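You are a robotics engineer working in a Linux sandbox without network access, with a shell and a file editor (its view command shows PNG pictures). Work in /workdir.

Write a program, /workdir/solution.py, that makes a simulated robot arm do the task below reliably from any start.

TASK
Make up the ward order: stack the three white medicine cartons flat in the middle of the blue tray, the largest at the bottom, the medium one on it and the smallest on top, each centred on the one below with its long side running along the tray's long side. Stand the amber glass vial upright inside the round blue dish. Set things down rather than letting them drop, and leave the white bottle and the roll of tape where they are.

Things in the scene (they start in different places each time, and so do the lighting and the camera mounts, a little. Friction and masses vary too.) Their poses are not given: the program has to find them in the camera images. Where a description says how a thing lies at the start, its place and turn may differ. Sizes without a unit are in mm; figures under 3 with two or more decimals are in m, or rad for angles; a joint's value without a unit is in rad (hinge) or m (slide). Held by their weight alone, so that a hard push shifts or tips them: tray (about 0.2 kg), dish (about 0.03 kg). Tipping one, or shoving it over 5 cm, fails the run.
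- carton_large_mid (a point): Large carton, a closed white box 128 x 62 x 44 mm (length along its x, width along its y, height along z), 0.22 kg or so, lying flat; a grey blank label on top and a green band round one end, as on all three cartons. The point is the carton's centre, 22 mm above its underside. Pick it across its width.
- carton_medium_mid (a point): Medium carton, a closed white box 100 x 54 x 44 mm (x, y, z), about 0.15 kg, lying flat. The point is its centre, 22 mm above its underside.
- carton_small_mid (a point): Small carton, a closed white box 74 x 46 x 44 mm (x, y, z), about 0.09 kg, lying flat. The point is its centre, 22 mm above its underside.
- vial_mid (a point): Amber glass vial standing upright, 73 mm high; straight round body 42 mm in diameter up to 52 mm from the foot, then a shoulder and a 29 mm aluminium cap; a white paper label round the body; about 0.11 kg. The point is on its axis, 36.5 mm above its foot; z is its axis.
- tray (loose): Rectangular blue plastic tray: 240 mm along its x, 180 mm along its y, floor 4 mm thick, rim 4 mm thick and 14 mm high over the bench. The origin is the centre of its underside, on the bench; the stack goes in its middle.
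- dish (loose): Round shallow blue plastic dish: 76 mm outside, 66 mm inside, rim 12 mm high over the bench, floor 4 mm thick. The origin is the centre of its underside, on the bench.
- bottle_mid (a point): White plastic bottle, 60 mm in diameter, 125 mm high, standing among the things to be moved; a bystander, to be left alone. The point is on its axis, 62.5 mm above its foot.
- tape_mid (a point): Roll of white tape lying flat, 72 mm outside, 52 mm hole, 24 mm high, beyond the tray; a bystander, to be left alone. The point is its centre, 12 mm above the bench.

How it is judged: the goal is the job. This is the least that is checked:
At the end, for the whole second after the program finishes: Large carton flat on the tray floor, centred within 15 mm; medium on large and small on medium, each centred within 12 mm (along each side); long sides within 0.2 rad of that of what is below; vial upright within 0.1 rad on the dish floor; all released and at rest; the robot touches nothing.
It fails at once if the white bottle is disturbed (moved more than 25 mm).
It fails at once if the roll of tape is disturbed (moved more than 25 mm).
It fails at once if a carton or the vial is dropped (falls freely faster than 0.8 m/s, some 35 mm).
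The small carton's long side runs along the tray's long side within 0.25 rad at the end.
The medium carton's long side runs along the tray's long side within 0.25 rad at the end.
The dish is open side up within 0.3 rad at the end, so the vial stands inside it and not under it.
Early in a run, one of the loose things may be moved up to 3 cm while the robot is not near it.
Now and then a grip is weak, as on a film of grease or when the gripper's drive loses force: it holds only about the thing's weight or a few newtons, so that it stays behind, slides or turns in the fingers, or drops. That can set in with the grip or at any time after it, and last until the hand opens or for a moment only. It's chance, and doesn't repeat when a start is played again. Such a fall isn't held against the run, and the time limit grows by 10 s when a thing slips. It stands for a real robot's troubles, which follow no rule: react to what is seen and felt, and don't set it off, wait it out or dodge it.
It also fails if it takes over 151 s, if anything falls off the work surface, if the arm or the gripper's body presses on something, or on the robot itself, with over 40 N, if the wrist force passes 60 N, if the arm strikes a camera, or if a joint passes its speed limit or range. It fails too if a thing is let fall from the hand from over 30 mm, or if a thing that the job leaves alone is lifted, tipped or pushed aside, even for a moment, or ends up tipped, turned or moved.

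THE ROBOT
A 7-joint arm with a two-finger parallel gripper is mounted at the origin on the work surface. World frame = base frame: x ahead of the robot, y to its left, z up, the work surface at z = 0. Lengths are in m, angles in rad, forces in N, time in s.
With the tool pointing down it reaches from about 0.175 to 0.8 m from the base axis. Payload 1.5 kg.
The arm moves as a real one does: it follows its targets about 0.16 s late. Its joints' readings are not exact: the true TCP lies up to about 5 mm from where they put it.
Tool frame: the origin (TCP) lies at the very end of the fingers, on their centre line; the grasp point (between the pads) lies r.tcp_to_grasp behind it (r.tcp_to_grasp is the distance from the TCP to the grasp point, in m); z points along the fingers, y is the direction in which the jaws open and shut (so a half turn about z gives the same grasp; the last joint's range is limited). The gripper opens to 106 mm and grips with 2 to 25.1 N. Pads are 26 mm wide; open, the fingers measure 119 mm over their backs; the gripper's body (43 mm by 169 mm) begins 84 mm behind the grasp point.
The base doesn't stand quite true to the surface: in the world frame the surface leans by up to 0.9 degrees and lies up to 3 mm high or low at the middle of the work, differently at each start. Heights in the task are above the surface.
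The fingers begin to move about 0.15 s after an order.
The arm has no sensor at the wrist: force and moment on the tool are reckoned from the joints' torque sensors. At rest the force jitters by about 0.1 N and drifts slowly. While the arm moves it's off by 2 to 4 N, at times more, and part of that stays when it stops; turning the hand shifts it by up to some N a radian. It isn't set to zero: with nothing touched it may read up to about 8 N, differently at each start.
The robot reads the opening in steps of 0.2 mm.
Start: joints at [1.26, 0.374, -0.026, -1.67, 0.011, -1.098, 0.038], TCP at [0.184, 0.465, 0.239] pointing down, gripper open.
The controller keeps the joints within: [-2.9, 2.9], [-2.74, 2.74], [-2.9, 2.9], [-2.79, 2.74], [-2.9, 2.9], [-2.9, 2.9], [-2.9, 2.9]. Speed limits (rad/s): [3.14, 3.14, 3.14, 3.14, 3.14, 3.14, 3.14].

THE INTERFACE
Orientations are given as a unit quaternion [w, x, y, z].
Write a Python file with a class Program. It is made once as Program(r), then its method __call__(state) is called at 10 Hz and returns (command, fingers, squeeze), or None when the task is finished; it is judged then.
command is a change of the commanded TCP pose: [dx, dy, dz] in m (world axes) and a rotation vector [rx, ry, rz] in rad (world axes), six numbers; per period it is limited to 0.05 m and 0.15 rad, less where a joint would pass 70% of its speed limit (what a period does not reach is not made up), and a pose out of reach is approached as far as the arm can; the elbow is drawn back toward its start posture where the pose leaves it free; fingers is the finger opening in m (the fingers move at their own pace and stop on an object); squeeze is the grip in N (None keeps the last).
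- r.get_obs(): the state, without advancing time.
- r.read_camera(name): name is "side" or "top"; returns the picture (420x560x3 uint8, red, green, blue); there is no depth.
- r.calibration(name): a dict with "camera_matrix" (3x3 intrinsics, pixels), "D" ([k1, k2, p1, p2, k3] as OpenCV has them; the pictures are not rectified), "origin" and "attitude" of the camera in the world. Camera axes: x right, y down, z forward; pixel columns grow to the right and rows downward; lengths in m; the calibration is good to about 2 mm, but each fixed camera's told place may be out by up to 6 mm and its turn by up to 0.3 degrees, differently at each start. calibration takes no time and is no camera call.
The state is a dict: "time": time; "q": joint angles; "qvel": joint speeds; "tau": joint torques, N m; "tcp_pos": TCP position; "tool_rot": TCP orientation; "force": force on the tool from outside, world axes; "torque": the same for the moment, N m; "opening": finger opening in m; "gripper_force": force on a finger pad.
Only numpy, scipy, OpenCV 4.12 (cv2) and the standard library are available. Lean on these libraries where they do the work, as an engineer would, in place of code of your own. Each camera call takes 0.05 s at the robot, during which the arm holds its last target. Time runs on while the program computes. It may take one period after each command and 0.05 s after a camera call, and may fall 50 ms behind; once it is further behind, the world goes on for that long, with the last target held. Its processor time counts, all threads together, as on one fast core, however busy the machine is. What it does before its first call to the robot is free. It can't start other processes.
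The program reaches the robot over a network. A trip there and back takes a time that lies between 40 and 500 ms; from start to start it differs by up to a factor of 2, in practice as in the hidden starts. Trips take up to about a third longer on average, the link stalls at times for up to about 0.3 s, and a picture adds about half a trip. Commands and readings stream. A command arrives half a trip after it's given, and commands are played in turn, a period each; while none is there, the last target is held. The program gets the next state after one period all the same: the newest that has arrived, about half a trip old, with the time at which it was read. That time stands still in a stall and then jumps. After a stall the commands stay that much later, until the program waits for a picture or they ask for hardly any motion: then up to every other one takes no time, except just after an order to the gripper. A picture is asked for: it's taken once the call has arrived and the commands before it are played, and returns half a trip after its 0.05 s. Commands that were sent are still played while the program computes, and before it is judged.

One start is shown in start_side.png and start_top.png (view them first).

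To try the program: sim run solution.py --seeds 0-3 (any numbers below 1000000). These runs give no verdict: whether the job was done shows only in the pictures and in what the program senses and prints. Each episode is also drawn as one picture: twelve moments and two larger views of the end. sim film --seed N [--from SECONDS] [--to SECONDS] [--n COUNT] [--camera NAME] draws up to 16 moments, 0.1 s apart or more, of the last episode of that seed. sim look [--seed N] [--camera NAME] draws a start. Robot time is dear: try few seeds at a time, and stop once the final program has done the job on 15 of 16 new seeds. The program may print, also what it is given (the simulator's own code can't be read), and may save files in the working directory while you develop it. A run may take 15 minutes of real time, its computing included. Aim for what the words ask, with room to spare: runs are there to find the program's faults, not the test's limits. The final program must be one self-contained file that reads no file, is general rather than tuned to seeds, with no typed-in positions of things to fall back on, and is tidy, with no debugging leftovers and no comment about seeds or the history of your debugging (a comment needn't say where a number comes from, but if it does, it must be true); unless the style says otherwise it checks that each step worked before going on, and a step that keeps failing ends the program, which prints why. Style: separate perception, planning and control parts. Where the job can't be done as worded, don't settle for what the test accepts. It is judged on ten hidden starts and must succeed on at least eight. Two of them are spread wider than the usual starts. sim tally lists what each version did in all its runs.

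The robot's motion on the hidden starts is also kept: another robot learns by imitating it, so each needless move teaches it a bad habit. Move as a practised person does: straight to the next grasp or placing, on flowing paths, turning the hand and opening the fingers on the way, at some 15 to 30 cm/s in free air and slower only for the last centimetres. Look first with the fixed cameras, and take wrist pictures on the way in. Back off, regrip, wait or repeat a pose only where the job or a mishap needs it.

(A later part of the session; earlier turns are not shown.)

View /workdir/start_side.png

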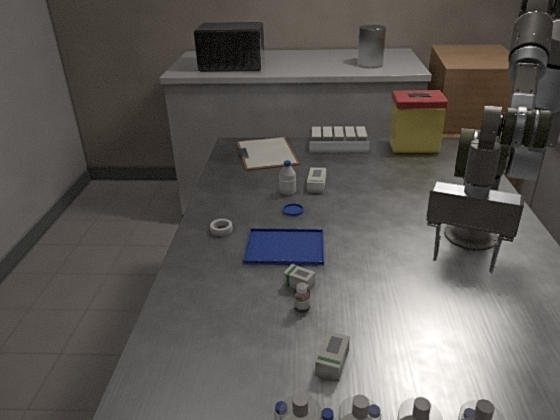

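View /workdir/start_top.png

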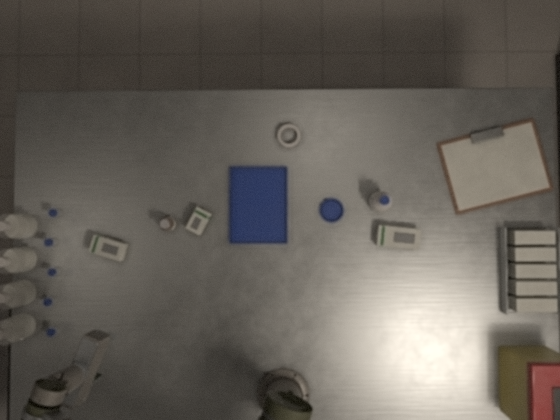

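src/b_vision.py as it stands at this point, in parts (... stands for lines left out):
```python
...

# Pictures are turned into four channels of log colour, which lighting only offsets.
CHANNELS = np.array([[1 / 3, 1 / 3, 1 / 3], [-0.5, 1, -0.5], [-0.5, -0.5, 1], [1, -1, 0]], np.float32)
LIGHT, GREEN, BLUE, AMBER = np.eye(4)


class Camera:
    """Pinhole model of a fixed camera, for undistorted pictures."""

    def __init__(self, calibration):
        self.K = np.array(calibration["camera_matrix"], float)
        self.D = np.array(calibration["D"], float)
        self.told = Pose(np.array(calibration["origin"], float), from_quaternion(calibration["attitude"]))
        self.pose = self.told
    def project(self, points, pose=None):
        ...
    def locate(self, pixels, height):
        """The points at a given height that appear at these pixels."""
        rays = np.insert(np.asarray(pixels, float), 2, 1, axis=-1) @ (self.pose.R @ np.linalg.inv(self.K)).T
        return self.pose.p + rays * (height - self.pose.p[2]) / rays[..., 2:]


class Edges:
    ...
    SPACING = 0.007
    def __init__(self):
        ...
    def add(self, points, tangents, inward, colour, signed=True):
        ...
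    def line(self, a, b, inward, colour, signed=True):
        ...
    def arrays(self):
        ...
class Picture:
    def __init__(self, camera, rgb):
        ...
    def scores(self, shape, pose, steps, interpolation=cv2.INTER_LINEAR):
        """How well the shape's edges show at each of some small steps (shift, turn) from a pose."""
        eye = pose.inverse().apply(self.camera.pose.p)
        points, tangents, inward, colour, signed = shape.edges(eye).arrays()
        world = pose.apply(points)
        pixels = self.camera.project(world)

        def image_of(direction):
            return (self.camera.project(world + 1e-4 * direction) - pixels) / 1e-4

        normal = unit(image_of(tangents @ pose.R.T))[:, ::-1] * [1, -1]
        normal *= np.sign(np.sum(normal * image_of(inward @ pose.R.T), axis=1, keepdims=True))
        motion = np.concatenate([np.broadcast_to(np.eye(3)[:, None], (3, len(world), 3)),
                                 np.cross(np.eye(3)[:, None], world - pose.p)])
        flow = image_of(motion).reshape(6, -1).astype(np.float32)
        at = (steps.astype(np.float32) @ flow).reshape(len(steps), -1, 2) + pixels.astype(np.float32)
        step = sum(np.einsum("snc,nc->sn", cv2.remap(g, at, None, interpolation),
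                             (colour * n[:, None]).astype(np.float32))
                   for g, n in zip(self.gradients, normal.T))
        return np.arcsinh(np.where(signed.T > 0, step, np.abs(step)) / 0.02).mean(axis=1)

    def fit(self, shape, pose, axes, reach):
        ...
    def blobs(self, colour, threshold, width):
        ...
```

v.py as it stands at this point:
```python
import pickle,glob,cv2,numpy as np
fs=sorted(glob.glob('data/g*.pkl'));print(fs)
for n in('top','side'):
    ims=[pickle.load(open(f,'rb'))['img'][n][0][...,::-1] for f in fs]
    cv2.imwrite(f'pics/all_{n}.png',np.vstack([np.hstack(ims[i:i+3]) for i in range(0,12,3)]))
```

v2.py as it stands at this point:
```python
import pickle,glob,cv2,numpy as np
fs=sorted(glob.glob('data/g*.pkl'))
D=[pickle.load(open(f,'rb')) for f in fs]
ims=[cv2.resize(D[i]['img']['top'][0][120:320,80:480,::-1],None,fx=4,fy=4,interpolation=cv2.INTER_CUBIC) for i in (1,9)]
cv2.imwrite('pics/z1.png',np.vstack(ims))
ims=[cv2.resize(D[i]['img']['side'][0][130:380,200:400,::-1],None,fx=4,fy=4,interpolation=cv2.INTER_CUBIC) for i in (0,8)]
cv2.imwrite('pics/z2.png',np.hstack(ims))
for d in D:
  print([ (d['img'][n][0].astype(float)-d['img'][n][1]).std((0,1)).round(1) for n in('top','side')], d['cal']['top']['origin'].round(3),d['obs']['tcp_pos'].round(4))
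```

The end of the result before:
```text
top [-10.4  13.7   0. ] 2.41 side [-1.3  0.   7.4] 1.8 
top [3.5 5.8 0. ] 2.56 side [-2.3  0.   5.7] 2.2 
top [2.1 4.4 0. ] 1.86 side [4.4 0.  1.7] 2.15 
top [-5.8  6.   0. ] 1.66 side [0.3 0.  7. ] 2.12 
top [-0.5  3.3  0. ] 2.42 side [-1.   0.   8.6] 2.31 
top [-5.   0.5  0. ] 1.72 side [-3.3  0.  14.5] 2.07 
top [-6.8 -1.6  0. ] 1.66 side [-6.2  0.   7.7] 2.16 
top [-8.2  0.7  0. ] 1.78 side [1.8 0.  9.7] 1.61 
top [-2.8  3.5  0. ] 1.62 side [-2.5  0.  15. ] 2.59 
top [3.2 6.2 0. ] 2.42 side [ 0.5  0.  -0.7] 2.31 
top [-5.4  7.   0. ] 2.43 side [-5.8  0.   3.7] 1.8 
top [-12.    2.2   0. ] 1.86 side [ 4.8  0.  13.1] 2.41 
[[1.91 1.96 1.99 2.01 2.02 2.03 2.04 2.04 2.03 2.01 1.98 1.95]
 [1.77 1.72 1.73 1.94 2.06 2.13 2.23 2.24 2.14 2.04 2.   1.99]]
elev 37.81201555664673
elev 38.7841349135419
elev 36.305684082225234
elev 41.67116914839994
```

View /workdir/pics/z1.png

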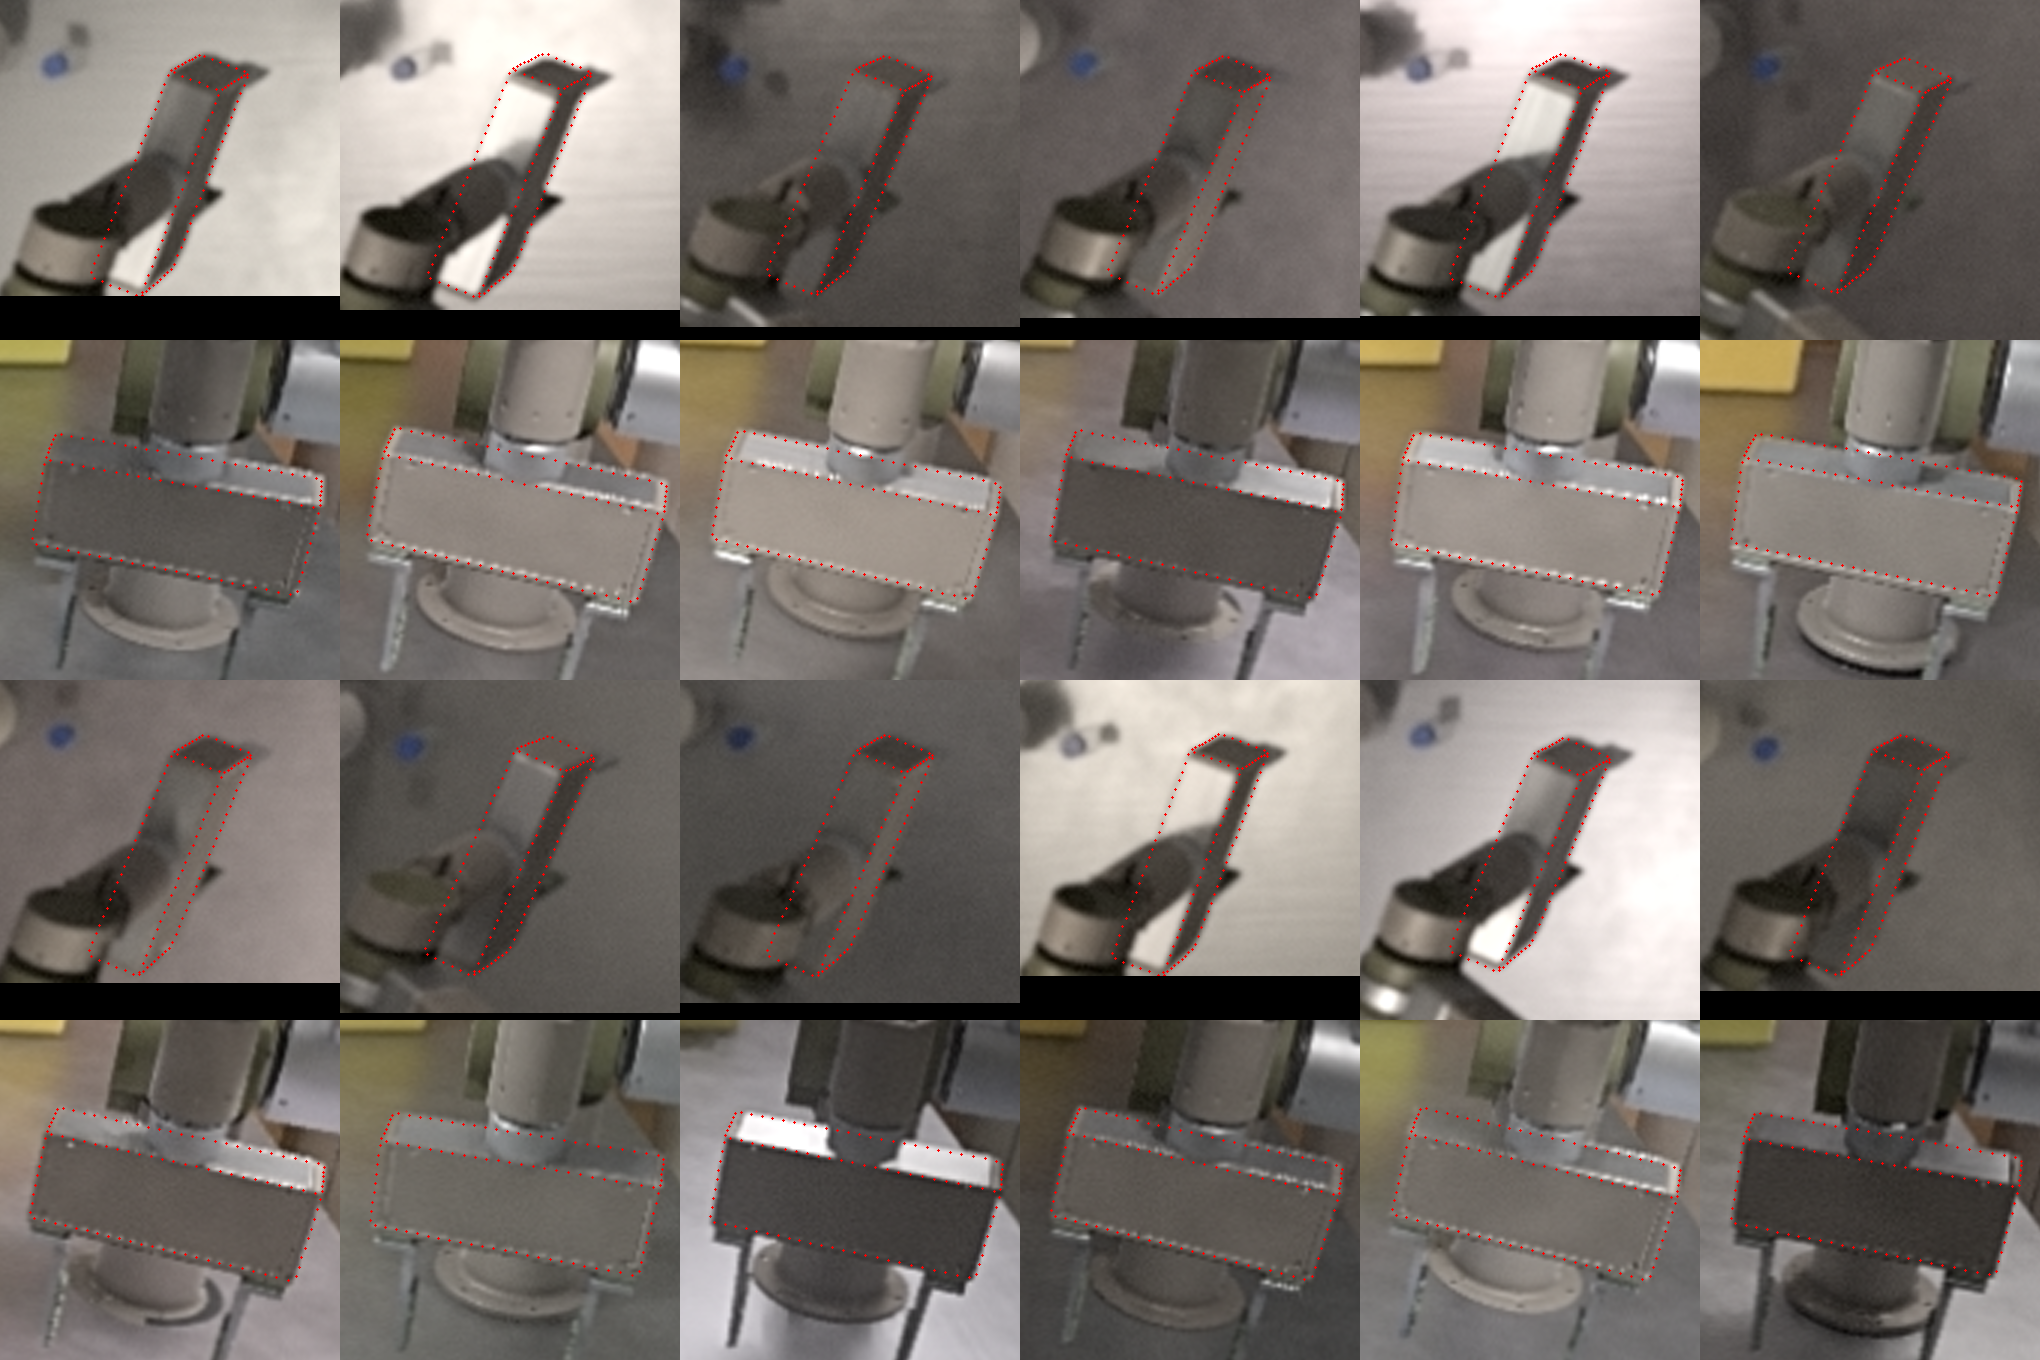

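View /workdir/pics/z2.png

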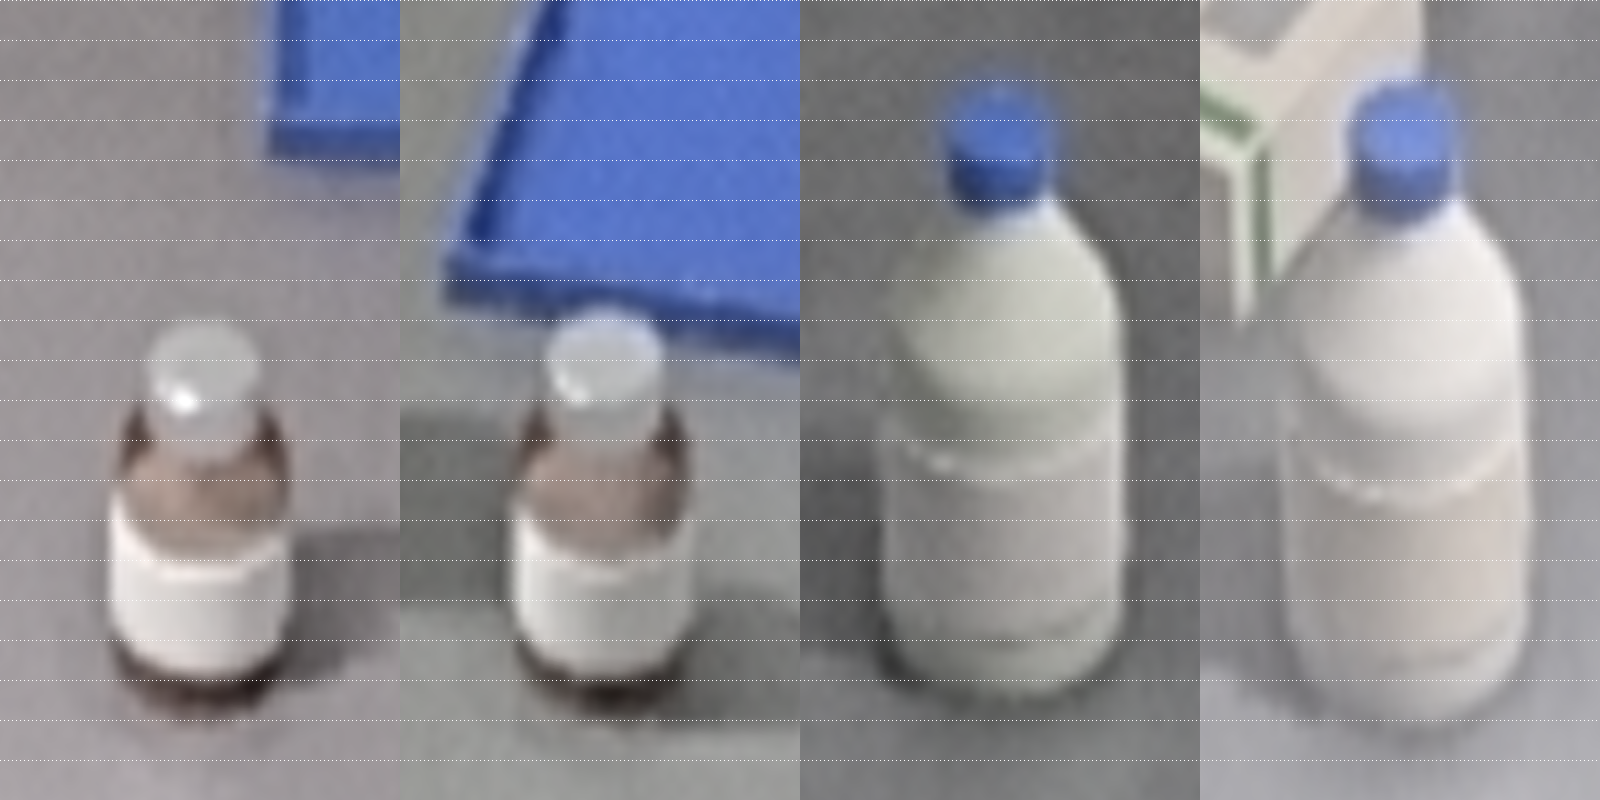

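```bash
cd /workdir; cat >> src/a_head.py <<'E'
@dataclass(frozen=True)
class Block:
    """A box in the world, given by its centre's pose and its half sizes."""

    pose: Pose
    half: np.ndarray


# The hand in the tool frame: x across the pads, y along the jaws, z along the fingers.
MAX_OPENING = 0.106
PAD_WIDTH = 0.026
FINGER_THICKNESS = 0.0065
FINGER_LENGTH = 0.0955
HOUSING_SIZE = (0.043, 0.169, 0.069)
HOUSING = Pose.level([0, 0, -0.136])
WRIST_LENGTH = 0.31


def hand_blocks(opening):
    """Centres and half sizes of the two fingers, the gripper's body and the wrist, in the tool frame."""
    y = (opening + FINGER_THICKNESS) / 2
    finger = np.array([PAD_WIDTH, FINGER_THICKNESS, FINGER_LENGTH]) / 2
    body = np.array([HOUSING_SIZE[0], HOUSING_SIZE[1], 0.075]) / 2
    centres = np.array([[0, y, -finger[2]], [0, -y, -finger[2]], [0, 0, -FINGER_LENGTH - body[2]], [0, 0, -0.21]])
    return centres, np.array([finger, finger, body, [0.03, 0.03, 0.04]])


class Failure(Exception):
    """The job cannot be finished."""


class Mishap(Exception):
    """A step went wrong and has to be done again."""


E
cat > src/b_vision.py <<'E'
# =============================================================================
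# Perception: shapes
# =============================================================================

# Pictures are turned into four channels of log colour, which lighting only offsets.
CHANNELS = np.array([[1 / 3, 1 / 3, 1 / 3], [-0.5, 1, -0.5], [-0.5, -0.5, 1], [1, -1, 0]], np.float32)
LIGHT, GREEN, BLUE, AMBER = np.eye(4)
AXES = np.eye(3)


class Edges:
    """Points on the edges that a shape shows to an eye, in the shape's own frame.

    Each has a tangent, a direction toward one side of the edge, the colour that side
    has more of (channel weights), and whether the sign of that step can be relied on.
    """

    SPACING = 0.007

    def __init__(self, eye):
        self.eye = eye
        self.rows = []

    def add(self, points, tangents, side, colour, signed):
        rows = np.empty((len(points), 14))
        rows[:, :3], rows[:, 3:6], rows[:, 6:9], rows[:, 9:13], rows[:, 13] = points, tangents, side, colour, signed
        self.rows.append(rows)

    def line(self, middle, half_span, side, colour, signed=True):
        n = max(2, round(2 * np.linalg.norm(half_span) / self.SPACING))
        self.add(middle + np.outer((2 * np.arange(n) + 1) / n - 1, half_span), unit(half_span), side, colour, signed)

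    def box(self, half, colour, signed=True, silhouette=False):
        for i, j, k in ((0, 1, 2), (1, 2, 0), (2, 0, 1)):
            for a, b in itertools.product((-1, 1), repeat=2):
                faces_seen = int(a * self.eye[i] > half[i]) + int(b * self.eye[j] > half[j])
                if faces_seen == 1 or (faces_seen == 2 and not silhouette):
                    middle = half * (a * AXES[i] + b * AXES[j])
                    self.line(middle, half * AXES[k], -np.sign(middle), colour, signed)

    def circle(self, radius, z, part, colour, signed=True, side=None):
        """The "near" or "far" half, or "all", of a circle round z. The side is the inside unless given."""
        angle = np.linspace(0, 2 * np.pi, max(28, round(2 * np.pi * radius / self.SPACING)), endpoint=False)
        out = np.stack([np.cos(angle), np.sin(angle), 0 * angle], 1)
        facing = out @ unit(self.eye * [1, 1, 0])
        out = out[{"near": facing > 0.1, "far": facing < 0.1, "all": facing < 2}[part]]
        self.add(radius * out + z * UP, out[:, [1, 0, 2]] * [-1, 1, 0], -out if side is None else side, colour, signed)

    def flanks(self, radius, low, high, colour, signed=True):
        """The two straight outlines of a cylinder round z."""
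        across = unit(self.eye[[1, 0, 2]] * [-1, 1, 0])
        for out in (across, -across):
            self.line(radius * out + (low + high) / 2 * UP, (high - low) / 2 * UP, -out, colour, signed)

    def cylinder(self, radius, low, high, colour, signed=True):
        above = self.eye[2] > 0
        self.circle(radius, high if above else low, "far", colour, signed)
        self.circle(radius, low if above else high, "near", colour, signed)

    def arrays(self):
        return np.split(np.vstack(self.rows), [3, 6, 9, 13], axis=1)


class Box:
    """A box-shaped thing. Like all shapes it has its origin at its centre."""

    round = False
    min_score = 1.2

    def __init__(self, name, size):
        self.name = name
        self.half = np.array(size) / 2

    def edges(self, eye):
        edges = Edges(eye)
        edges.box(self.half, LIGHT, signed=False)
        return edges

    def surface(self):
        """Points on the outside, for clearance checks."""
        grid = np.stack(np.meshgrid(*[np.linspace(-1, 1, int(h / 0.007) + 2) for h in self.half]), -1).reshape(-1, 3)
        return grid[(np.abs(grid) == 1).sum(axis=1) >= 2] * self.half


class Carton(Box):
    BAND_FROM_END = 0.014
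    BAND_WIDTH = 0.008

    @property
    def band(self):
        return self.half[0] - self.BAND_FROM_END

    def edges(self, eye):
        edges = super().edges(eye)
        for face, along in ((1, 2), (2, 1)):
            if abs(eye[face]) > self.half[face] + 0.25 * np.linalg.norm(eye):
                for sign in (-1, 1):
                    middle = np.sign(eye) * self.half * AXES[face] + (self.band + sign * self.BAND_WIDTH / 2) * AXES[0]
                    edges.line(middle, self.half * AXES[along], -sign * AXES[0], GREEN - 0.5 * LIGHT)
        if eye[2] > self.half[2] + 0.25 * np.linalg.norm(eye):
            centre, label = self.half * [-0.24, 0, 1], 0.48 * self.half
            for sign, k in itertools.product((-1, 1), (0, 1)):
                edges.line(centre + sign * label * AXES[k], label * AXES[1 - k], -sign * AXES[k], -LIGHT)
        return edges


class Tray(Box):
    def edges(self, eye):
        edges = Edges(eye)
        edges.box(self.half, BLUE, silhouette=True)
        return edges


class Round:
    """A thing that is round about its z axis, given by (radius, height over its foot) pairs."""

    round = True
    min_score = 1.2

    def __init__(self, name, profile):
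        self.name = name
        radius, height = np.max(profile, axis=0)
        self.half = np.array([radius, radius, height / 2])
        self.profile = np.array(profile) - [0, height / 2]

    def surface(self):
        angle = np.linspace(0, 2 * np.pi, 14, endpoint=False)
        return np.vstack([np.stack([r * np.cos(angle), r * np.sin(angle), z + 0 * angle], 1) for r, z in self.profile])


class Dish(Round):
    def edges(self, eye):
        edges = Edges(eye)
        edges.cylinder(self.half[0], -self.half[2], self.half[2], BLUE)
        return edges


class Tape(Round):
    min_score = 0.7
    HOLE_RADIUS = 0.026

    def edges(self, eye):
        edges = Edges(eye)
        edges.cylinder(self.half[0], -self.half[2], self.half[2], LIGHT, signed=False)
        edges.circle(self.HOLE_RADIUS, self.half[2], "all", -LIGHT)
        return edges


class Bottle(Round):
    def edges(self, eye):
        edges = Edges(eye)
        (radius, foot), (_, shoulder), _, (cap_radius, neck), (_, top) = self.profile[[0, 2, 3, 4, 5]]
        edges.cylinder(cap_radius, neck, top, BLUE)
        edges.circle(radius, foot, "near", LIGHT, signed=False)
        edges.flanks(radius, foot, shoulder, LIGHT, signed=False)
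        return edges


class Vial(Round):
    min_score = 0.8
    LABEL = (0.010, 0.040)

    def edges(self, eye):
        edges = Edges(eye)
        (radius, foot), _, (_, shoulder), (cap_radius, neck), (_, top) = self.profile
        low, high = foot + np.array(self.LABEL)
        glass = 1.5 * AMBER - 0.5 * LIGHT
        elevation = unit(eye)[2]
        edges.circle(radius, high, "near", glass, side=UP)
        if elevation > 0.85:
            edges.cylinder(cap_radius, top - 0.004, top, -glass)
            edges.circle(radius, shoulder, "far", glass)
        else:
            edges.circle(cap_radius, neck, "near", glass, side=-UP)
            edges.circle(radius, low, "near", glass, side=-UP)
            edges.circle(radius, foot, "near", glass, side=UP)
            edges.flanks(radius, high, shoulder + 0.004, glass)
            edges.flanks(radius, low, high, LIGHT, signed=False)
        return edges


CARTONS = [Carton("large carton", (0.128, 0.062, 0.044)),
           Carton("medium carton", (0.100, 0.054, 0.044)),
           Carton("small carton", (0.074, 0.046, 0.044))]
VIAL = Vial("vial", [(0.021, 0), (0.021, 0.026), (0.021, 0.052), (0.0145, 0.061), (0.0145, 0.073)])
TRAY = Tray("tray", (0.240, 0.180, 0.014))
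DISH = Dish("dish", [(0.038, 0), (0.038, 0.012)])
BOTTLE = Bottle("bottle", [(0.03, 0), (0.03, 0.04), (0.03, 0.082), (0.024, 0.098), (0.014, 0.111), (0.014, 0.125)])
TAPE = Tape("tape", [(0.036, 0), (0.036, 0.024)])
GRIPPER = Box("gripper", HOUSING_SIZE)
FLOOR = 0.004  # thickness of the tray's and the dish's floor


# =============================================================================
# Perception: fitting a shape to pictures
# =============================================================================

class Camera:
    """Pinhole model of a fixed camera, for undistorted pictures."""

    def __init__(self, calibration, size=(560, 420)):
        self.K = np.array(calibration["camera_matrix"], float)
        self.maps = cv2.initUndistortRectifyMap(self.K, np.array(calibration["D"], float), None, self.K, size,
                                                cv2.CV_32FC1)
        self.size = np.array(size)
        self.told = Pose(np.array(calibration["origin"], float), from_quaternion(calibration["attitude"]))
        self.pose = self.told

    def project(self, points):
        q = (points - self.pose.p) @ (self.pose.R @ self.K.T)
        return q[..., :2] / q[..., 2:]

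    def locate(self, pixels, height):
        """The points at a given height that appear at these pixels."""
        rays = np.insert(np.asarray(pixels, float), 2, 1, axis=-1) @ (self.pose.R @ np.linalg.inv(self.K)).T
        return self.pose.p + rays * (np.asarray(height)[..., None] - self.pose.p[2]) / rays[..., 2:]

    def sees(self, points, blocks):
        """Which points lie in the picture with none of the blocks in front of them."""
        pixels = self.project(points)
        seen = ((pixels > 2) & (pixels < self.size - 3)).all(axis=1)
        if blocks:
            turns = np.array([b.pose.R for b in blocks])
            half = np.array([b.half for b in blocks])[:, None]
            start = (points - np.array([b.pose.p for b in blocks])[:, None]) @ turns
            rays = unit(self.pose.p - points) @ turns + 1e-9
            a, b = (-half - start) / rays, (half - start) / rays
            enter, leave = np.minimum(a, b).max(axis=2), np.maximum(a, b).min(axis=2)
            seen &= ~(leave > np.maximum(enter, 0.004)).any(axis=0)
        return seen


class Picture:
    def __init__(self, camera, rgb):
        self.camera = camera
        log = cv2.log(cv2.remap(rgb, *camera.maps, cv2.INTER_LINEAR, borderMode=cv2.BORDER_REPLICATE) + np.float32(8))
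        self.channels = cv2.GaussianBlur(cv2.transform(log, CHANNELS), (3, 3), 0.6)
        self.gradients = [cv2.Sobel(self.channels, -1, *d, scale=1 / 8) for d in ((1, 0), (0, 1))]

    def channel(self, colour):
        return cv2.transform(self.channels, colour[None])

    def blobs(self, colour, threshold, width):
        """Outlines of patches, up to a width in pixels, that have more of a colour than their surroundings."""
        excess = cv2.morphologyEx(self.channel(colour), cv2.MORPH_TOPHAT, np.ones((width, width), np.uint8))
        contours, _ = cv2.findContours((excess > threshold).astype(np.uint8), cv2.RETR_LIST, cv2.CHAIN_APPROX_NONE)
        return [c[:, 0] for c in contours if len(c) >= 6]

    def rings(self, inner, outer, count):
        """Centres of the places that look most like a light ring of these radii in pixels."""
        n = int(outer) + 3
        radius = np.hypot(*np.mgrid[-n:n + 1, -n:n + 1])
        ring = cv2.GaussianBlur(((radius > inner) & (radius < outer)).astype(np.float32), (0, 0), 1.0)
        match = cv2.matchTemplate(self.channel(LIGHT), ring, cv2.TM_CCOEFF_NORMED)
        rows, columns = np.nonzero(match == cv2.dilate(match, np.ones((n, n), np.uint8)))
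        best = np.argsort(-match[rows, columns])[:count]
        return np.stack([columns[best], rows[best]], 1) + n


class Probe:
    """A shape's visible edges laid over one picture, to be tried at small steps from a pose."""

    CONTRAST = 0.02  # colour step per pixel above which an edge counts only logarithmically

    def __init__(self, picture, shape, pose, blocks):
        self.gradients = picture.gradients
        camera = picture.camera
        points, *marks = shape.edges(pose.inverse().apply(camera.pose.p)).arrays()
        seen = camera.sees(pose.apply(points), blocks)
        self.count, self.share = seen.sum(), seen.mean()
        world = pose.apply(points[seen])
        tangents, side, colour, signed = (m[seen] for m in marks)
        pixels = camera.project(world)

        def image_of(direction):
            return (camera.project(world + 1e-4 * direction) - pixels) / 1e-4

        normal = unit(image_of(tangents @ pose.R.T))[:, ::-1] * [1, -1]
        normal *= np.sign(np.sum(normal * image_of(side @ pose.R.T), axis=1, keepdims=True))
        flow = np.concatenate([image_of(AXES[:, None]), image_of(np.cross(AXES[:, None], world - pose.p))])
        self.pixels, self.flow = pixels.astype(np.float32), flow.astype(np.float32)
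        self.weights = (normal.T[..., None] * colour / self.CONTRAST).astype(np.float32)
        self.signed = signed[:, 0] > 0

    def responses(self, steps, coarse):
        """Edge strength for each step (shift and turn along world axes) and edge point."""
        use = slice(None, None, 1 + self.count // 50 if coarse else 1)
        at = np.tensordot(steps.astype(np.float32), self.flow[:, use], 1) + self.pixels[use]
        interpolation = cv2.INTER_LINEAR if coarse else cv2.INTER_CUBIC
        step = sum(np.einsum("snc,nc->sn", cv2.remap(g, at, None, interpolation), w[use])
                   for g, w in zip(self.gradients, self.weights))
        return np.arcsinh(np.where(self.signed[use], step, np.abs(step)))


@dataclass(frozen=True)
class Fit:
    pose: Pose
    score: float  # mean edge strength
    share: float  # how much of the shape was in view, summed over the pictures


def fit(pictures, shape, pose, search, blocks=()):
    """The pose at which a shape best matches the pictures, within a search of (step, count) pairs."""
    axes = np.array([step for step, _ in search])
    for coarse in (True, False):
        probes = [p for p in (Probe(picture, shape, pose, blocks) for picture in pictures) if p.share > 0.2]
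        if not probes:
            return Fit(pose, 0.0, 0.0)
        if coarse:
            grids = [[np.arange(-n, n + 1) for _, n in search]]
        else:
            grids = [[[-size, 0, size]] * len(axes) for size in (0.6, 0.4, 0.25, 0.15, 0.08)]
        best = np.zeros(6)
        for grid in grids:
            steps = best + np.array(list(itertools.product(*grid))) @ axes
            scores = np.average([p.responses(steps, coarse).mean(axis=1) for p in probes], 0,
                                [p.share for p in probes])
            best = steps[scores.argmax()]
        pose = pose.moved(best[:3], best[3:])
    return Fit(pose, float(scores.max()), sum(p.share for p in probes))


def shifting(direction, reach, step=0.004):
    return [(np.r_[step * direction, 0, 0, 0], round(reach / step))]


def turning(axis, reach, step=0.09):
    return [(np.r_[0, 0, 0, step * axis], round(reach / step))]


def on_bench(shape, pose, reach, turn=0.1):
    """The search for a thing that may have slid and turned on its support."""
    search = shifting(AXES[0], reach) + shifting(AXES[1], reach)
    if shape.round and pose.R[2, 2] > 0.9:
        return search
    return search + turning(UP, turn, min(0.1, 0.006 / shape.half.max()))


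E
cat > src/c_scene.py <<'E'
# =============================================================================
# Perception: the scene
# =============================================================================

class Survey:
    """Estimates the errors in the two cameras' told poses, and the bench's height and lean.

    It uses pairs (a resting thing seen by both cameras) and anchors (a point that the
    arm's joints place, seen by one camera).
    """

    SPREAD = np.array(2 * (3 * [0.003] + 3 * [0.0022]) + [0.0025, 0.007, 0.007])
    MIDDLE = np.array([0.5, 0.0])
    PAIR_PIXELS = 0.5

    def __init__(self, cameras):
        self.cameras = cameras
        self.pairs = []
        self.anchors = []
        self.errors = np.zeros(len(self.SPREAD))

    def bench(self, points):
        return self.errors[12] + (np.asarray(points)[..., :2] - self.MIDDLE) @ self.errors[13:]

    def locate(self, pixels, elevation, camera="top"):
        """The points at an elevation over the bench that appear at these pixels."""
        camera = self.cameras[camera]
        return camera.locate(pixels, elevation + self.bench(camera.locate(pixels, elevation)))

    def add_pair(self, top_point, side_point):
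        self.pairs.append(np.r_[self.cameras["top"].project(top_point), self.cameras["side"].project(side_point),
                                top_point[2] - self.bench(top_point)])

    def add_anchor(self, camera, seen_at, point, pixels):
        self.anchors.append((camera, camera.project(seen_at), point, pixels))

    def solve(self):
        pairs = np.reshape(self.pairs, (-1, 5))

        def residuals(x):
            self.errors = x * self.SPREAD
            for camera, error in zip(self.cameras.values(), self.errors[:12].reshape(2, 6)):
                camera.pose = camera.told.moved(error[:3], error[3:])
            crossed = self.cameras["side"].project(self.locate(pairs[:, :2], pairs[:, 4]))
            misses = np.concatenate([(crossed - pairs[:, 2:4]).ravel() / self.PAIR_PIXELS]
                                    + [(c.project(point) - pixel) / spread for c, pixel, point, spread in self.anchors])
            return np.r_[x, 1.5 * np.arcsinh(misses / 1.5)]

        residuals(least_squares(residuals, self.errors / self.SPREAD, ftol=1e-3, xtol=1e-2).x)


def arm_blocks(tool, opening):
    """Blocks that cover what the hand and forearm hide from the cameras."""
    blocks = [Block(tool @ Pose.level(c), h + 0.003) for c, h in zip(*hand_blocks(opening))]
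    wrist = tool.p - WRIST_LENGTH * tool.R[:, 2]
    elbow = np.r_[0.4 * wrist[:2], 0.7]
    along = unit(elbow - wrist)
    across = unit(np.cross(UP, along))
    forearm = Pose((wrist + elbow) / 2, np.stack([along, across, np.cross(along, across)], 1))
    return blocks + [Block(forearm, np.array([np.linalg.norm(elbow - wrist) / 2 + 0.035, 0.06, 0.04]))]


def in_workspace(point):
    return 0.15 < point[0] < 0.85 and abs(point[1]) < 0.67


def half_height(shape, turn):
    """How far a shape in this orientation reaches below its centre."""
    if shape.round:
        return abs(turn[2, 2]) * shape.half[2] + np.hypot(*turn[2, :2]) * shape.half[0]
    return np.abs(turn[2]) @ shape.half


class Scene:
    """What is known of the things: their poses, kept up to date from pictures."""

    MOVE_REACH = 0.04
    CLEAR_VIEW = 0.45

    def __init__(self, calibrations):
        self.cameras = {name: Camera(c) for name, c in calibrations.items()}
        self.survey = Survey(self.cameras)
        self.poses = {}
        self.pictures = {}
        self.tool = None
        self.arm = []

    def show(self, images, tool, opening):
        """Takes in new pictures, with the arm's state when they were taken."""
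        self.pictures = {name: Picture(self.cameras[name], rgb) for name, rgb in images.items()}
        self.tool, self.arm = tool, arm_blocks(tool, opening)

    def blocks(self, without=None):
        return self.arm + [Block(pose, shape.half) for shape, pose in self.poses.items()
                           if shape not in (without, TRAY, DISH)]

    def match(self, shape, pose, search, cameras=None):
        return fit([self.pictures[name] for name in cameras or self.pictures], shape, pose, search, self.blocks(shape))

    def elevation(self, pose):
        return pose.p[2] - self.survey.bench(pose.p)

    def view_of(self, shape, camera):
        """The share of a thing's edges that a camera can see just now."""
        pose, camera = self.poses[shape], self.cameras[camera]
        points = shape.edges(pose.inverse().apply(camera.pose.p)).arrays()[0]
        return camera.sees(pose.apply(points), self.blocks(shape)).mean()

    # ---- finding things

    def spots(self, colour, threshold, width, elevation, sizes, camera="top"):
        """Centre, length and direction of the patches of a colour whose length lies within sizes."""
        for outline in self.pictures[camera].blobs(colour, threshold, width):
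            points = self.survey.locate(outline, elevation, camera)
            centre, (a, b), angle = cv2.minAreaRect(points[:, :2].astype(np.float32))
            if in_workspace(centre) and sizes[0] < max(a, b) < sizes[1]:
                yield np.r_[centre, self.survey.bench(centre)], np.radians(angle + 90 * (b > a))

    def guesses(self, shape):
        """Rough poses at which a thing may be standing on the bench."""
        height = 2 * shape.half[2]
        if shape is TAPE:
            top = self.cameras["top"]
            scale = top.K[0, 0] / top.pose.p[2]
            centres = self.survey.locate(self.pictures["top"].rings(scale * TAPE.HOLE_RADIUS, scale * TAPE.half[0], 8),
                                         height)
            return [Pose.level(c - shape.half[2] * UP) for c in centres if in_workspace(c)]
        if shape in CARTONS:
            return [Pose.level(foot + shape.half[2] * UP, yaw + turn) @ Pose.level([-shape.band, 0, 0])
                    for foot, yaw in self.spots(GREEN - 0.5 * AMBER, 0.06, 9, height, (0.025, 0.085))
                    for turn in (np.pi / 2, -np.pi / 2)]
        if shape is VIAL:
            spots = self.spots(AMBER, 0.03, 11, 0.055, (0.012, 0.07))
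        elif shape is BOTTLE:
            spots = self.spots(BLUE, 0.12, 21, height, (0.015, 0.05))
        else:
            spots = self.spots(BLUE, 0.2, 121, height, shape.half[0] * np.array([1.6, 2.4]))
        return [Pose.level(foot + shape.half[2] * UP, yaw) for foot, yaw in spots]

    def find(self, shape, cameras=None):
        reach = 0.016 if shape is VIAL else 0.004
        fits = [self.match(shape, pose, on_bench(shape, pose, reach), cameras) for pose in self.guesses(shape)
                if all(np.linalg.norm(pose.p - p.p) > 0.05 for s, p in self.poses.items() if s is not shape)]
        return sorted(fits, key=lambda f: -f.score)

    def find_all(self):
        """The first look: finds every thing, and surveys the cameras and the bench with them."""
        self.poses = {}
        for shape in (TRAY, DISH, BOTTLE):
            self.accept(shape, self.find(shape, ["top"]))
        options = [self.find(carton, ["top"])[:4] for carton in CARTONS]
        apart = [trio for trio in itertools.product(*options)
                 if all(np.linalg.norm(a.pose.p - b.pose.p) > 0.05 for a, b in itertools.combinations(trio, 2))]
        if not apart:
            raise Mishap("cannot find three cartons")
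        for carton, found in zip(CARTONS, max(apart, key=lambda trio: sum(f.score for f in trio))):
            self.accept(carton, [found])
        for shape, pose in self.poses.items():
            seen = self.match(shape, pose, shifting(AXES[0], 0.024) + shifting(AXES[1], 0.042, 0.006), ["side"])
            if seen.score > shape.min_score and seen.share > 0.7:
                self.survey.add_pair(pose.p, seen.pose.p)
        self.sight_gripper(0.016)
        self.resurvey()
        for shape in (VIAL, TAPE):
            self.accept(shape, self.find(shape))

    def accept(self, shape, fits):
        if not fits or fits[0].score < shape.min_score:
            raise Mishap(f"cannot find the {shape.name}")
        self.poses[shape] = fits[0].pose

    # ---- keeping up with things

    def track(self, shape):
        """Updates a resting thing's pose. Returns whether it is "seen", "hidden" or "gone"."""
        pose = self.poses[shape]
        near = self.match(shape, pose, on_bench(shape, pose, 0.004))
        if near.share < self.CLEAR_VIEW:
            return "hidden"
        wide = self.match(shape, pose, on_bench(shape, pose, self.MOVE_REACH, 0.2))
        best = wide if wide.score > 1.1 * near.score and wide.share >= self.CLEAR_VIEW else near
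        if best.score < shape.min_score:
            return "gone"
        self.poses[shape] = best.pose
        return "seen"

    def sight_in_hand(self, shape, expected):
        """Where a held thing is, from the side camera: it can only slide and turn between the pads."""
        across, jaws, along = self.tool.R.T
        if abs(unit(self.cameras["side"].pose.p - expected.p) @ jaws) < 0.5:
            search = shifting(along, 0.028) + turning(jaws, 0.45)
        else:
            search = shifting(across, 0.016) + shifting(along, 0.028) + turning(jaws, 0.45)
        seen = self.match(shape, expected, search, ["side"])
        return seen.pose if seen.score > shape.min_score and seen.share > self.CLEAR_VIEW else None

    # ---- improving the survey

    def sight_gripper(self, reach):
        """Ties the cameras to the arm by the gripper's body; the arm must be at rest."""
        pose = self.tool @ HOUSING
        for name, picture in self.pictures.items():
            across, down = picture.camera.pose.R.T[:2]
            seen = fit([picture], GRIPPER, pose, shifting(across, reach, 0.003) + shifting(down, reach, 0.003),
                       self.arm[3:])
            if seen.score > GRIPPER.min_score and seen.share > 0.55:
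                self.survey.add_anchor(picture.camera, seen.pose.p, pose.p, 1.0)

    def sight_placed(self, shape, released):
        """Ties the top camera to the arm by a carton that the arm is known to have put at a pose."""
        seen = self.match(shape, released, on_bench(shape, released, 0.012), ["top"])
        if seen.score > shape.min_score and seen.share > 0.8:
            self.survey.add_anchor(self.cameras["top"], seen.pose.p, released.p, 0.4)

    def resurvey(self):
        """Solves the survey again and moves the things' poses along with it."""
        top = self.cameras["top"]
        held = {shape: (top.project(pose.p), self.elevation(pose)) for shape, pose in self.poses.items()}
        self.survey.solve()
        for shape, (pixel, elevation) in held.items():
            self.poses[shape] = Pose(self.survey.locate(pixel, elevation), self.poses[shape].R)


E
cat > dev.py <<'E'
import pickle,glob,time,numpy as np,cv2
def draw(sc,n,rgb,f=3,extra=()):
    cam=sc.cameras[n];im=cv2.resize(cv2.remap(rgb,*cam.maps,1)[...,::-1],None,fx=f,fy=f,interpolation=2)
    for s,p in list(sc.poses.items())+list(extra):
        w=p.apply(s.edges(p.inverse().apply(cam.pose.p)).arrays()[0])
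        for u,v in zip(cam.project(w),cam.sees(w,sc.blocks(s))):cv2.circle(im,tuple(np.round((u+.5)*f-.5).astype(int)),1,(0,0,255) if v else (255,255,0),-1)
    return im
E
cat > t3.py <<'E'
exec(''.join(open(f'src/{n}.py').read() for n in('a_head','b_vision','c_scene')))
from dev import *
np.set_printoptions(precision=1,suppress=True,linewidth=200)
ims=[];A=[]
for f in sorted(glob.glob('data/g*.pkl')):
    d=pickle.load(open(f,'rb'));t=time.process_time()
    sc=Scene(d['cal']);T=Pose(d['obs']['tcp_pos'],from_quaternion(d['obs']['tool_rot']))
    sc.show({n:d['img'][n][0] for n in d['cal']},T,.106);sc.find_all();t=time.process_time()-t
    print('%.2f'%t,sc.survey.errors/sc.survey.SPREAD,len(sc.survey.pairs),[c.project(p)-u for c,u,p,_ in sc.survey.anchors])
    o=''
    for s,p in sc.poses.items():
        a,b=[sc.match(s,p,on_bench(s,p,.004),[n]) for n in('top','side')]
        o+='%s %.1f %.1f%s '%(s.name[:4],a.score,b.score,(b.pose.p-a.pose.p)[:2]*1e3)
    print('   ',o,[round(x.score,2) for x in sc.find(VIAL)[:3]],[round(x.score,2) for x in sc.find(BOTTLE,['top'])[:3]])
    t=time.process_time();r=[sc.track(s) for s in sc.poses];print('    ',set(r),round(time.process_time()-t,2))
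    ims.append(np.hstack([draw(sc,'top',d['img']['top'][0],2)[200:660,160:1000],draw(sc,'side',d['img']['side'][0],2)[280:740,360:820]]))
cv2.imwrite('pics/z1.png',np.vstack(ims[:4]))
E
python3 t3.py
```

View /workdir/pics/z1.png

```text
0.20 [ 0.5 -0.7 -0.4 -0.9 -0.6 -0.6 -0.   0.3  0.1  0.2  0.3  0.5  0.7 -0.   0.7] 6 [array([-0.3, -0.5])]
    tray 2.3 2.7[0.  2.1] dish 2.3 2.7[-1.3  2.4] bott 2.1 2.5[-0.7 -1.7] larg 2.1 2.6[ 0.3 -3.2] medi 2.2 2.3[ 0.4 -2.8] smal 2.1 2.4[1.  0.9] vial 1.8 2.6[-0.7 -4.4] tape 2.8 2.7[-2.2  7.1]  [2.12] [2.14, 1.39, 1.2]
     {'seen'} 0.41
0.43 [-0.6  0.1 -0.1  0.   0.7 -0.2  0.4  0.2 -0.  -0.5 -0.4  0.6 -0.2 -0.1  1.5] 6 [array([0.1, 0.3])]
    tray 2.4 2.6[-0.7  4.3] dish 2.2 2.6[-1.   2.9] bott 1.7 2.6[ 4.  -1.2] larg 1.9 2.3[ 0.  -2.5] medi 2.2 2.2[1.9 1.4] smal 2.2 2.4[-0.6 -1.3] vial 1.6 2.6[2.1 1.8] tape 2.9 2.5[-0.6  6. ]  [2.1] [1.6, 1.27, 1.19]
     {'seen'} 0.4
0.37 [-0.2  0.  -0.4 -0.   0.2 -0.1 -0.7  0.1  1.  -1.1  0.4 -0.4 -0.2  0.3  0.8] 5 [array([ 0.7, -0.2])]
    tray 2.4 2.6[-0.3  9.6] dish 2.2 2.6[0.3 2. ] bott 2.1 2.9[0.  1.3] larg 2.0 2.6[-1.1 -2. ] medi 2.5 2.4[ 0.6 -1.3] smal 2.2 2.3[0.9 6.7] vial 1.6 3.0[0.3 2.5] tape 3.1 2.8[-0.3 -0.3]  [2.25, 0.07] [2.1, 1.16, 1.08]
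     {'seen'} 0.4
0.41 [ 0.5 -0.1 -0.1 -0.  -0.6  1.1  0.1 -0.4  0.3 -0.4 -0.  -1.   0.1 -0.6  0.1] 6 [array([-0.4, -0.4])]
    tray 2.3 2.6[1.5 0.9] dish 2.3 2.4[-1.3  0.9] bott 2.2 1.6[-0.3 -9.9] larg 2.2 2.5[0.9 2.4] medi 2.3 2.6[ 0.9 -2.1] smal 2.4 2.7[-0.6 -0.4] vial 1.3 2.5[ 0.9 -2.1] tape 2.8 2.7[-1.   3.8]  [1.87] [2.15, 1.35, 1.11]
     {'seen'} 0.65
0.37 [ 0.3  0.2 -0.3  0.2 -0.4  0.8  0.4 -0.  -0.  -0.6 -0.2 -0.6 -0.4  0.2  1.1] 6 [array([-0.5,  0.5])]
    tray 2.4 2.6[4.3 4.6] dish 2.2 2.6[-0.6 -0. ] bott 2.3 2.9[ 0.  -1.1] larg 2.5 2.5[ 0.3 -0.3] medi 2.4 2.5[-1.5 -4.4] smal 1.8 2.4[1.5 3. ] vial 1.7 2.6[-1.  -5.9] tape 3.0 2.7[-0.9  0. ]  [1.97, 0.64, 0.57] [2.28, 1.17, 1.11]
     {'seen'} 0.39
0.34 [ 0.3  0.5  0.   0.6 -0.3 -0.4  0.5 -0.1 -0.5  0.1 -0.2  0.5 -0.6  0.4 -0.5] 6 [array([-0.5,  1.2])]
    tray 2.2 2.7[0.  4.3] dish 2.3 2.6[0.  2.5] bott 2.2 2.7[ 0. -5.] larg 2.6 2.3[-0.4 -1. ] medi 2.3 1.9[-0.6  3.1] smal 2.3 2.5[ 0.  -1.7] vial 1.4 2.6[ 0.4 -4.7] tape 3.0 2.5[ 2.1 -4.4]  [1.9] [2.23, 1.17, 1.01]
     {'seen'} 0.4
0.38 [ 0.7  0.   0.2 -0.  -0.8 -0.6  0.5 -0.7 -0.2 -0.   0.1  0.8  0.3  0.3  0.4] 6 [array([-1. , -0.5])]
    tray 2.1 2.8[1. 4.] dish 2.1 2.6[-0.4  0.7] bott 2.1 1.7[ 0.6 -5.9] larg 1.9 2.0[ 0.7 -0.6] medi 1.9 2.3[0.6 0.7] smal 1.9 1.8[-1.  -2.3] vial 1.4 2.8[-1.4 -1.9] tape 2.7 2.7[-1.   3.4]  [2.05] [2.05, 1.01, 0.93]
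     {'seen'} 0.4
0.39 [ 0.4  0.1 -0.   0.2 -0.4  0.2 -0.1  0.  -0.3 -0.4  0.2 -0.4 -0.   0.6  1.5] 6 [array([-0.2,  0.2])]
    tray 2.4 2.6[-0.3  2.9] dish 2.5 2.5[1.4 2. ] bott 1.9 2.5[ 1.6 -2.7] larg 2.4 2.4[-0.7  1.1] medi 2.4 2.4[-0.4  0. ] smal 2.6 2.1[0.3 0. ] vial 1.5 2.5[ 0.  -2.2] tape 2.8 2.8[0.6 0. ]  [1.95, 0.07] [1.89, 1.12, 1.09]
     {'seen'} 0.4
0.33 [-0.1 -0.2 -0.2 -0.3  0.1 -0.1  0.5  0.4 -0.6  0.7 -0.4  0.4  0.1 -0.1 -0.2] 6 [array([-0.3,  0.5])]
    tray 2.3 2.4[ 0.3 -0.3] dish 2.1 2.4[0.3 1.5] bott 1.9 2.0[ 0.  -3.4] larg 2.3 2.1[0.9 1.3] medi 2.2 2.0[ 0.  -0.3] smal 2.3 2.1[-1.2  2.6] vial 1.8 2.1[ 1.6 -0.6] tape 2.6 2.8[-1.1  4.1]  [1.94] [1.88, 1.47, 1.16]
     {'seen'} 0.41
0.37 [-0.6  0.4 -0.1  0.4  0.7  1.   0.1 -0.4  1.3 -1.3 -0.3 -0.7 -0.5 -0.8 -0.1] 6 [array([ 0.4, -0.3])]
    tray 2.3 2.5[0.7 5.2] dish 2.1 2.4[1.5 1.7] bott 1.9 2.6[ 0.9 -4.3] larg 2.0 2.5[-0.7  0.9] medi 2.4 2.8[-1.7  1.8] smal 1.8 2.3[-1.  -1.3] vial 1.6 2.7[ 2.1 -4.6] tape 2.8 2.7[-2.2  5.3]  [2.11] [1.91, 1.16, 1.11]
     {'seen'} 0.38
0.35 [ 0.2 -0.2 -0.4 -0.3 -0.3  0.9  0.9 -0.5  0.6 -0.9 -0.3 -0.2  0.2 -0.5  1.2] 6 [array([-0.9, -0.6])]
    tray 2.1 2.3[2.7 1.2] dish 2.2 2.2[0.  5.4] bott 1.7 2.0[-0.6 -2. ] larg 2.1 2.1[ 1.3 -5. ] medi 2.3 2.1[-0.7  1.6] smal 2.3 2.4[-0.3  0.7] vial 1.7 2.4[0.7 1.5] tape 2.9 2.6[0.3 6.2]  [2.03, 0.09] [1.68, 1.26, 1.19]
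     {'seen'} 0.48
0.37 [ 1.2  0.4 -0.1  0.5 -1.4 -0.3 -0.8  0.1 -0.4 -0.   0.3 -0.7 -0.6  0.1 -0. ] 5 [array([-0.3,  1.3])]
    tray 2.5 2.6[1.4 2.6] dish 2.4 2.6[-0.7  0.3] bott 2.2 1.1[ 0.4 -9.9] larg 2.4 2.4[1.1 0. ] medi 2.4 2.2[ 0.7 -1.3] smal 2.1 2.1[0.  0.9] vial 1.7 2.5[-1.  -1.5] tape 2.6 2.7[ 0.  -2.1]  [2.06] [2.2, 1.42, 1.21]
     {'seen'} 0.48
```

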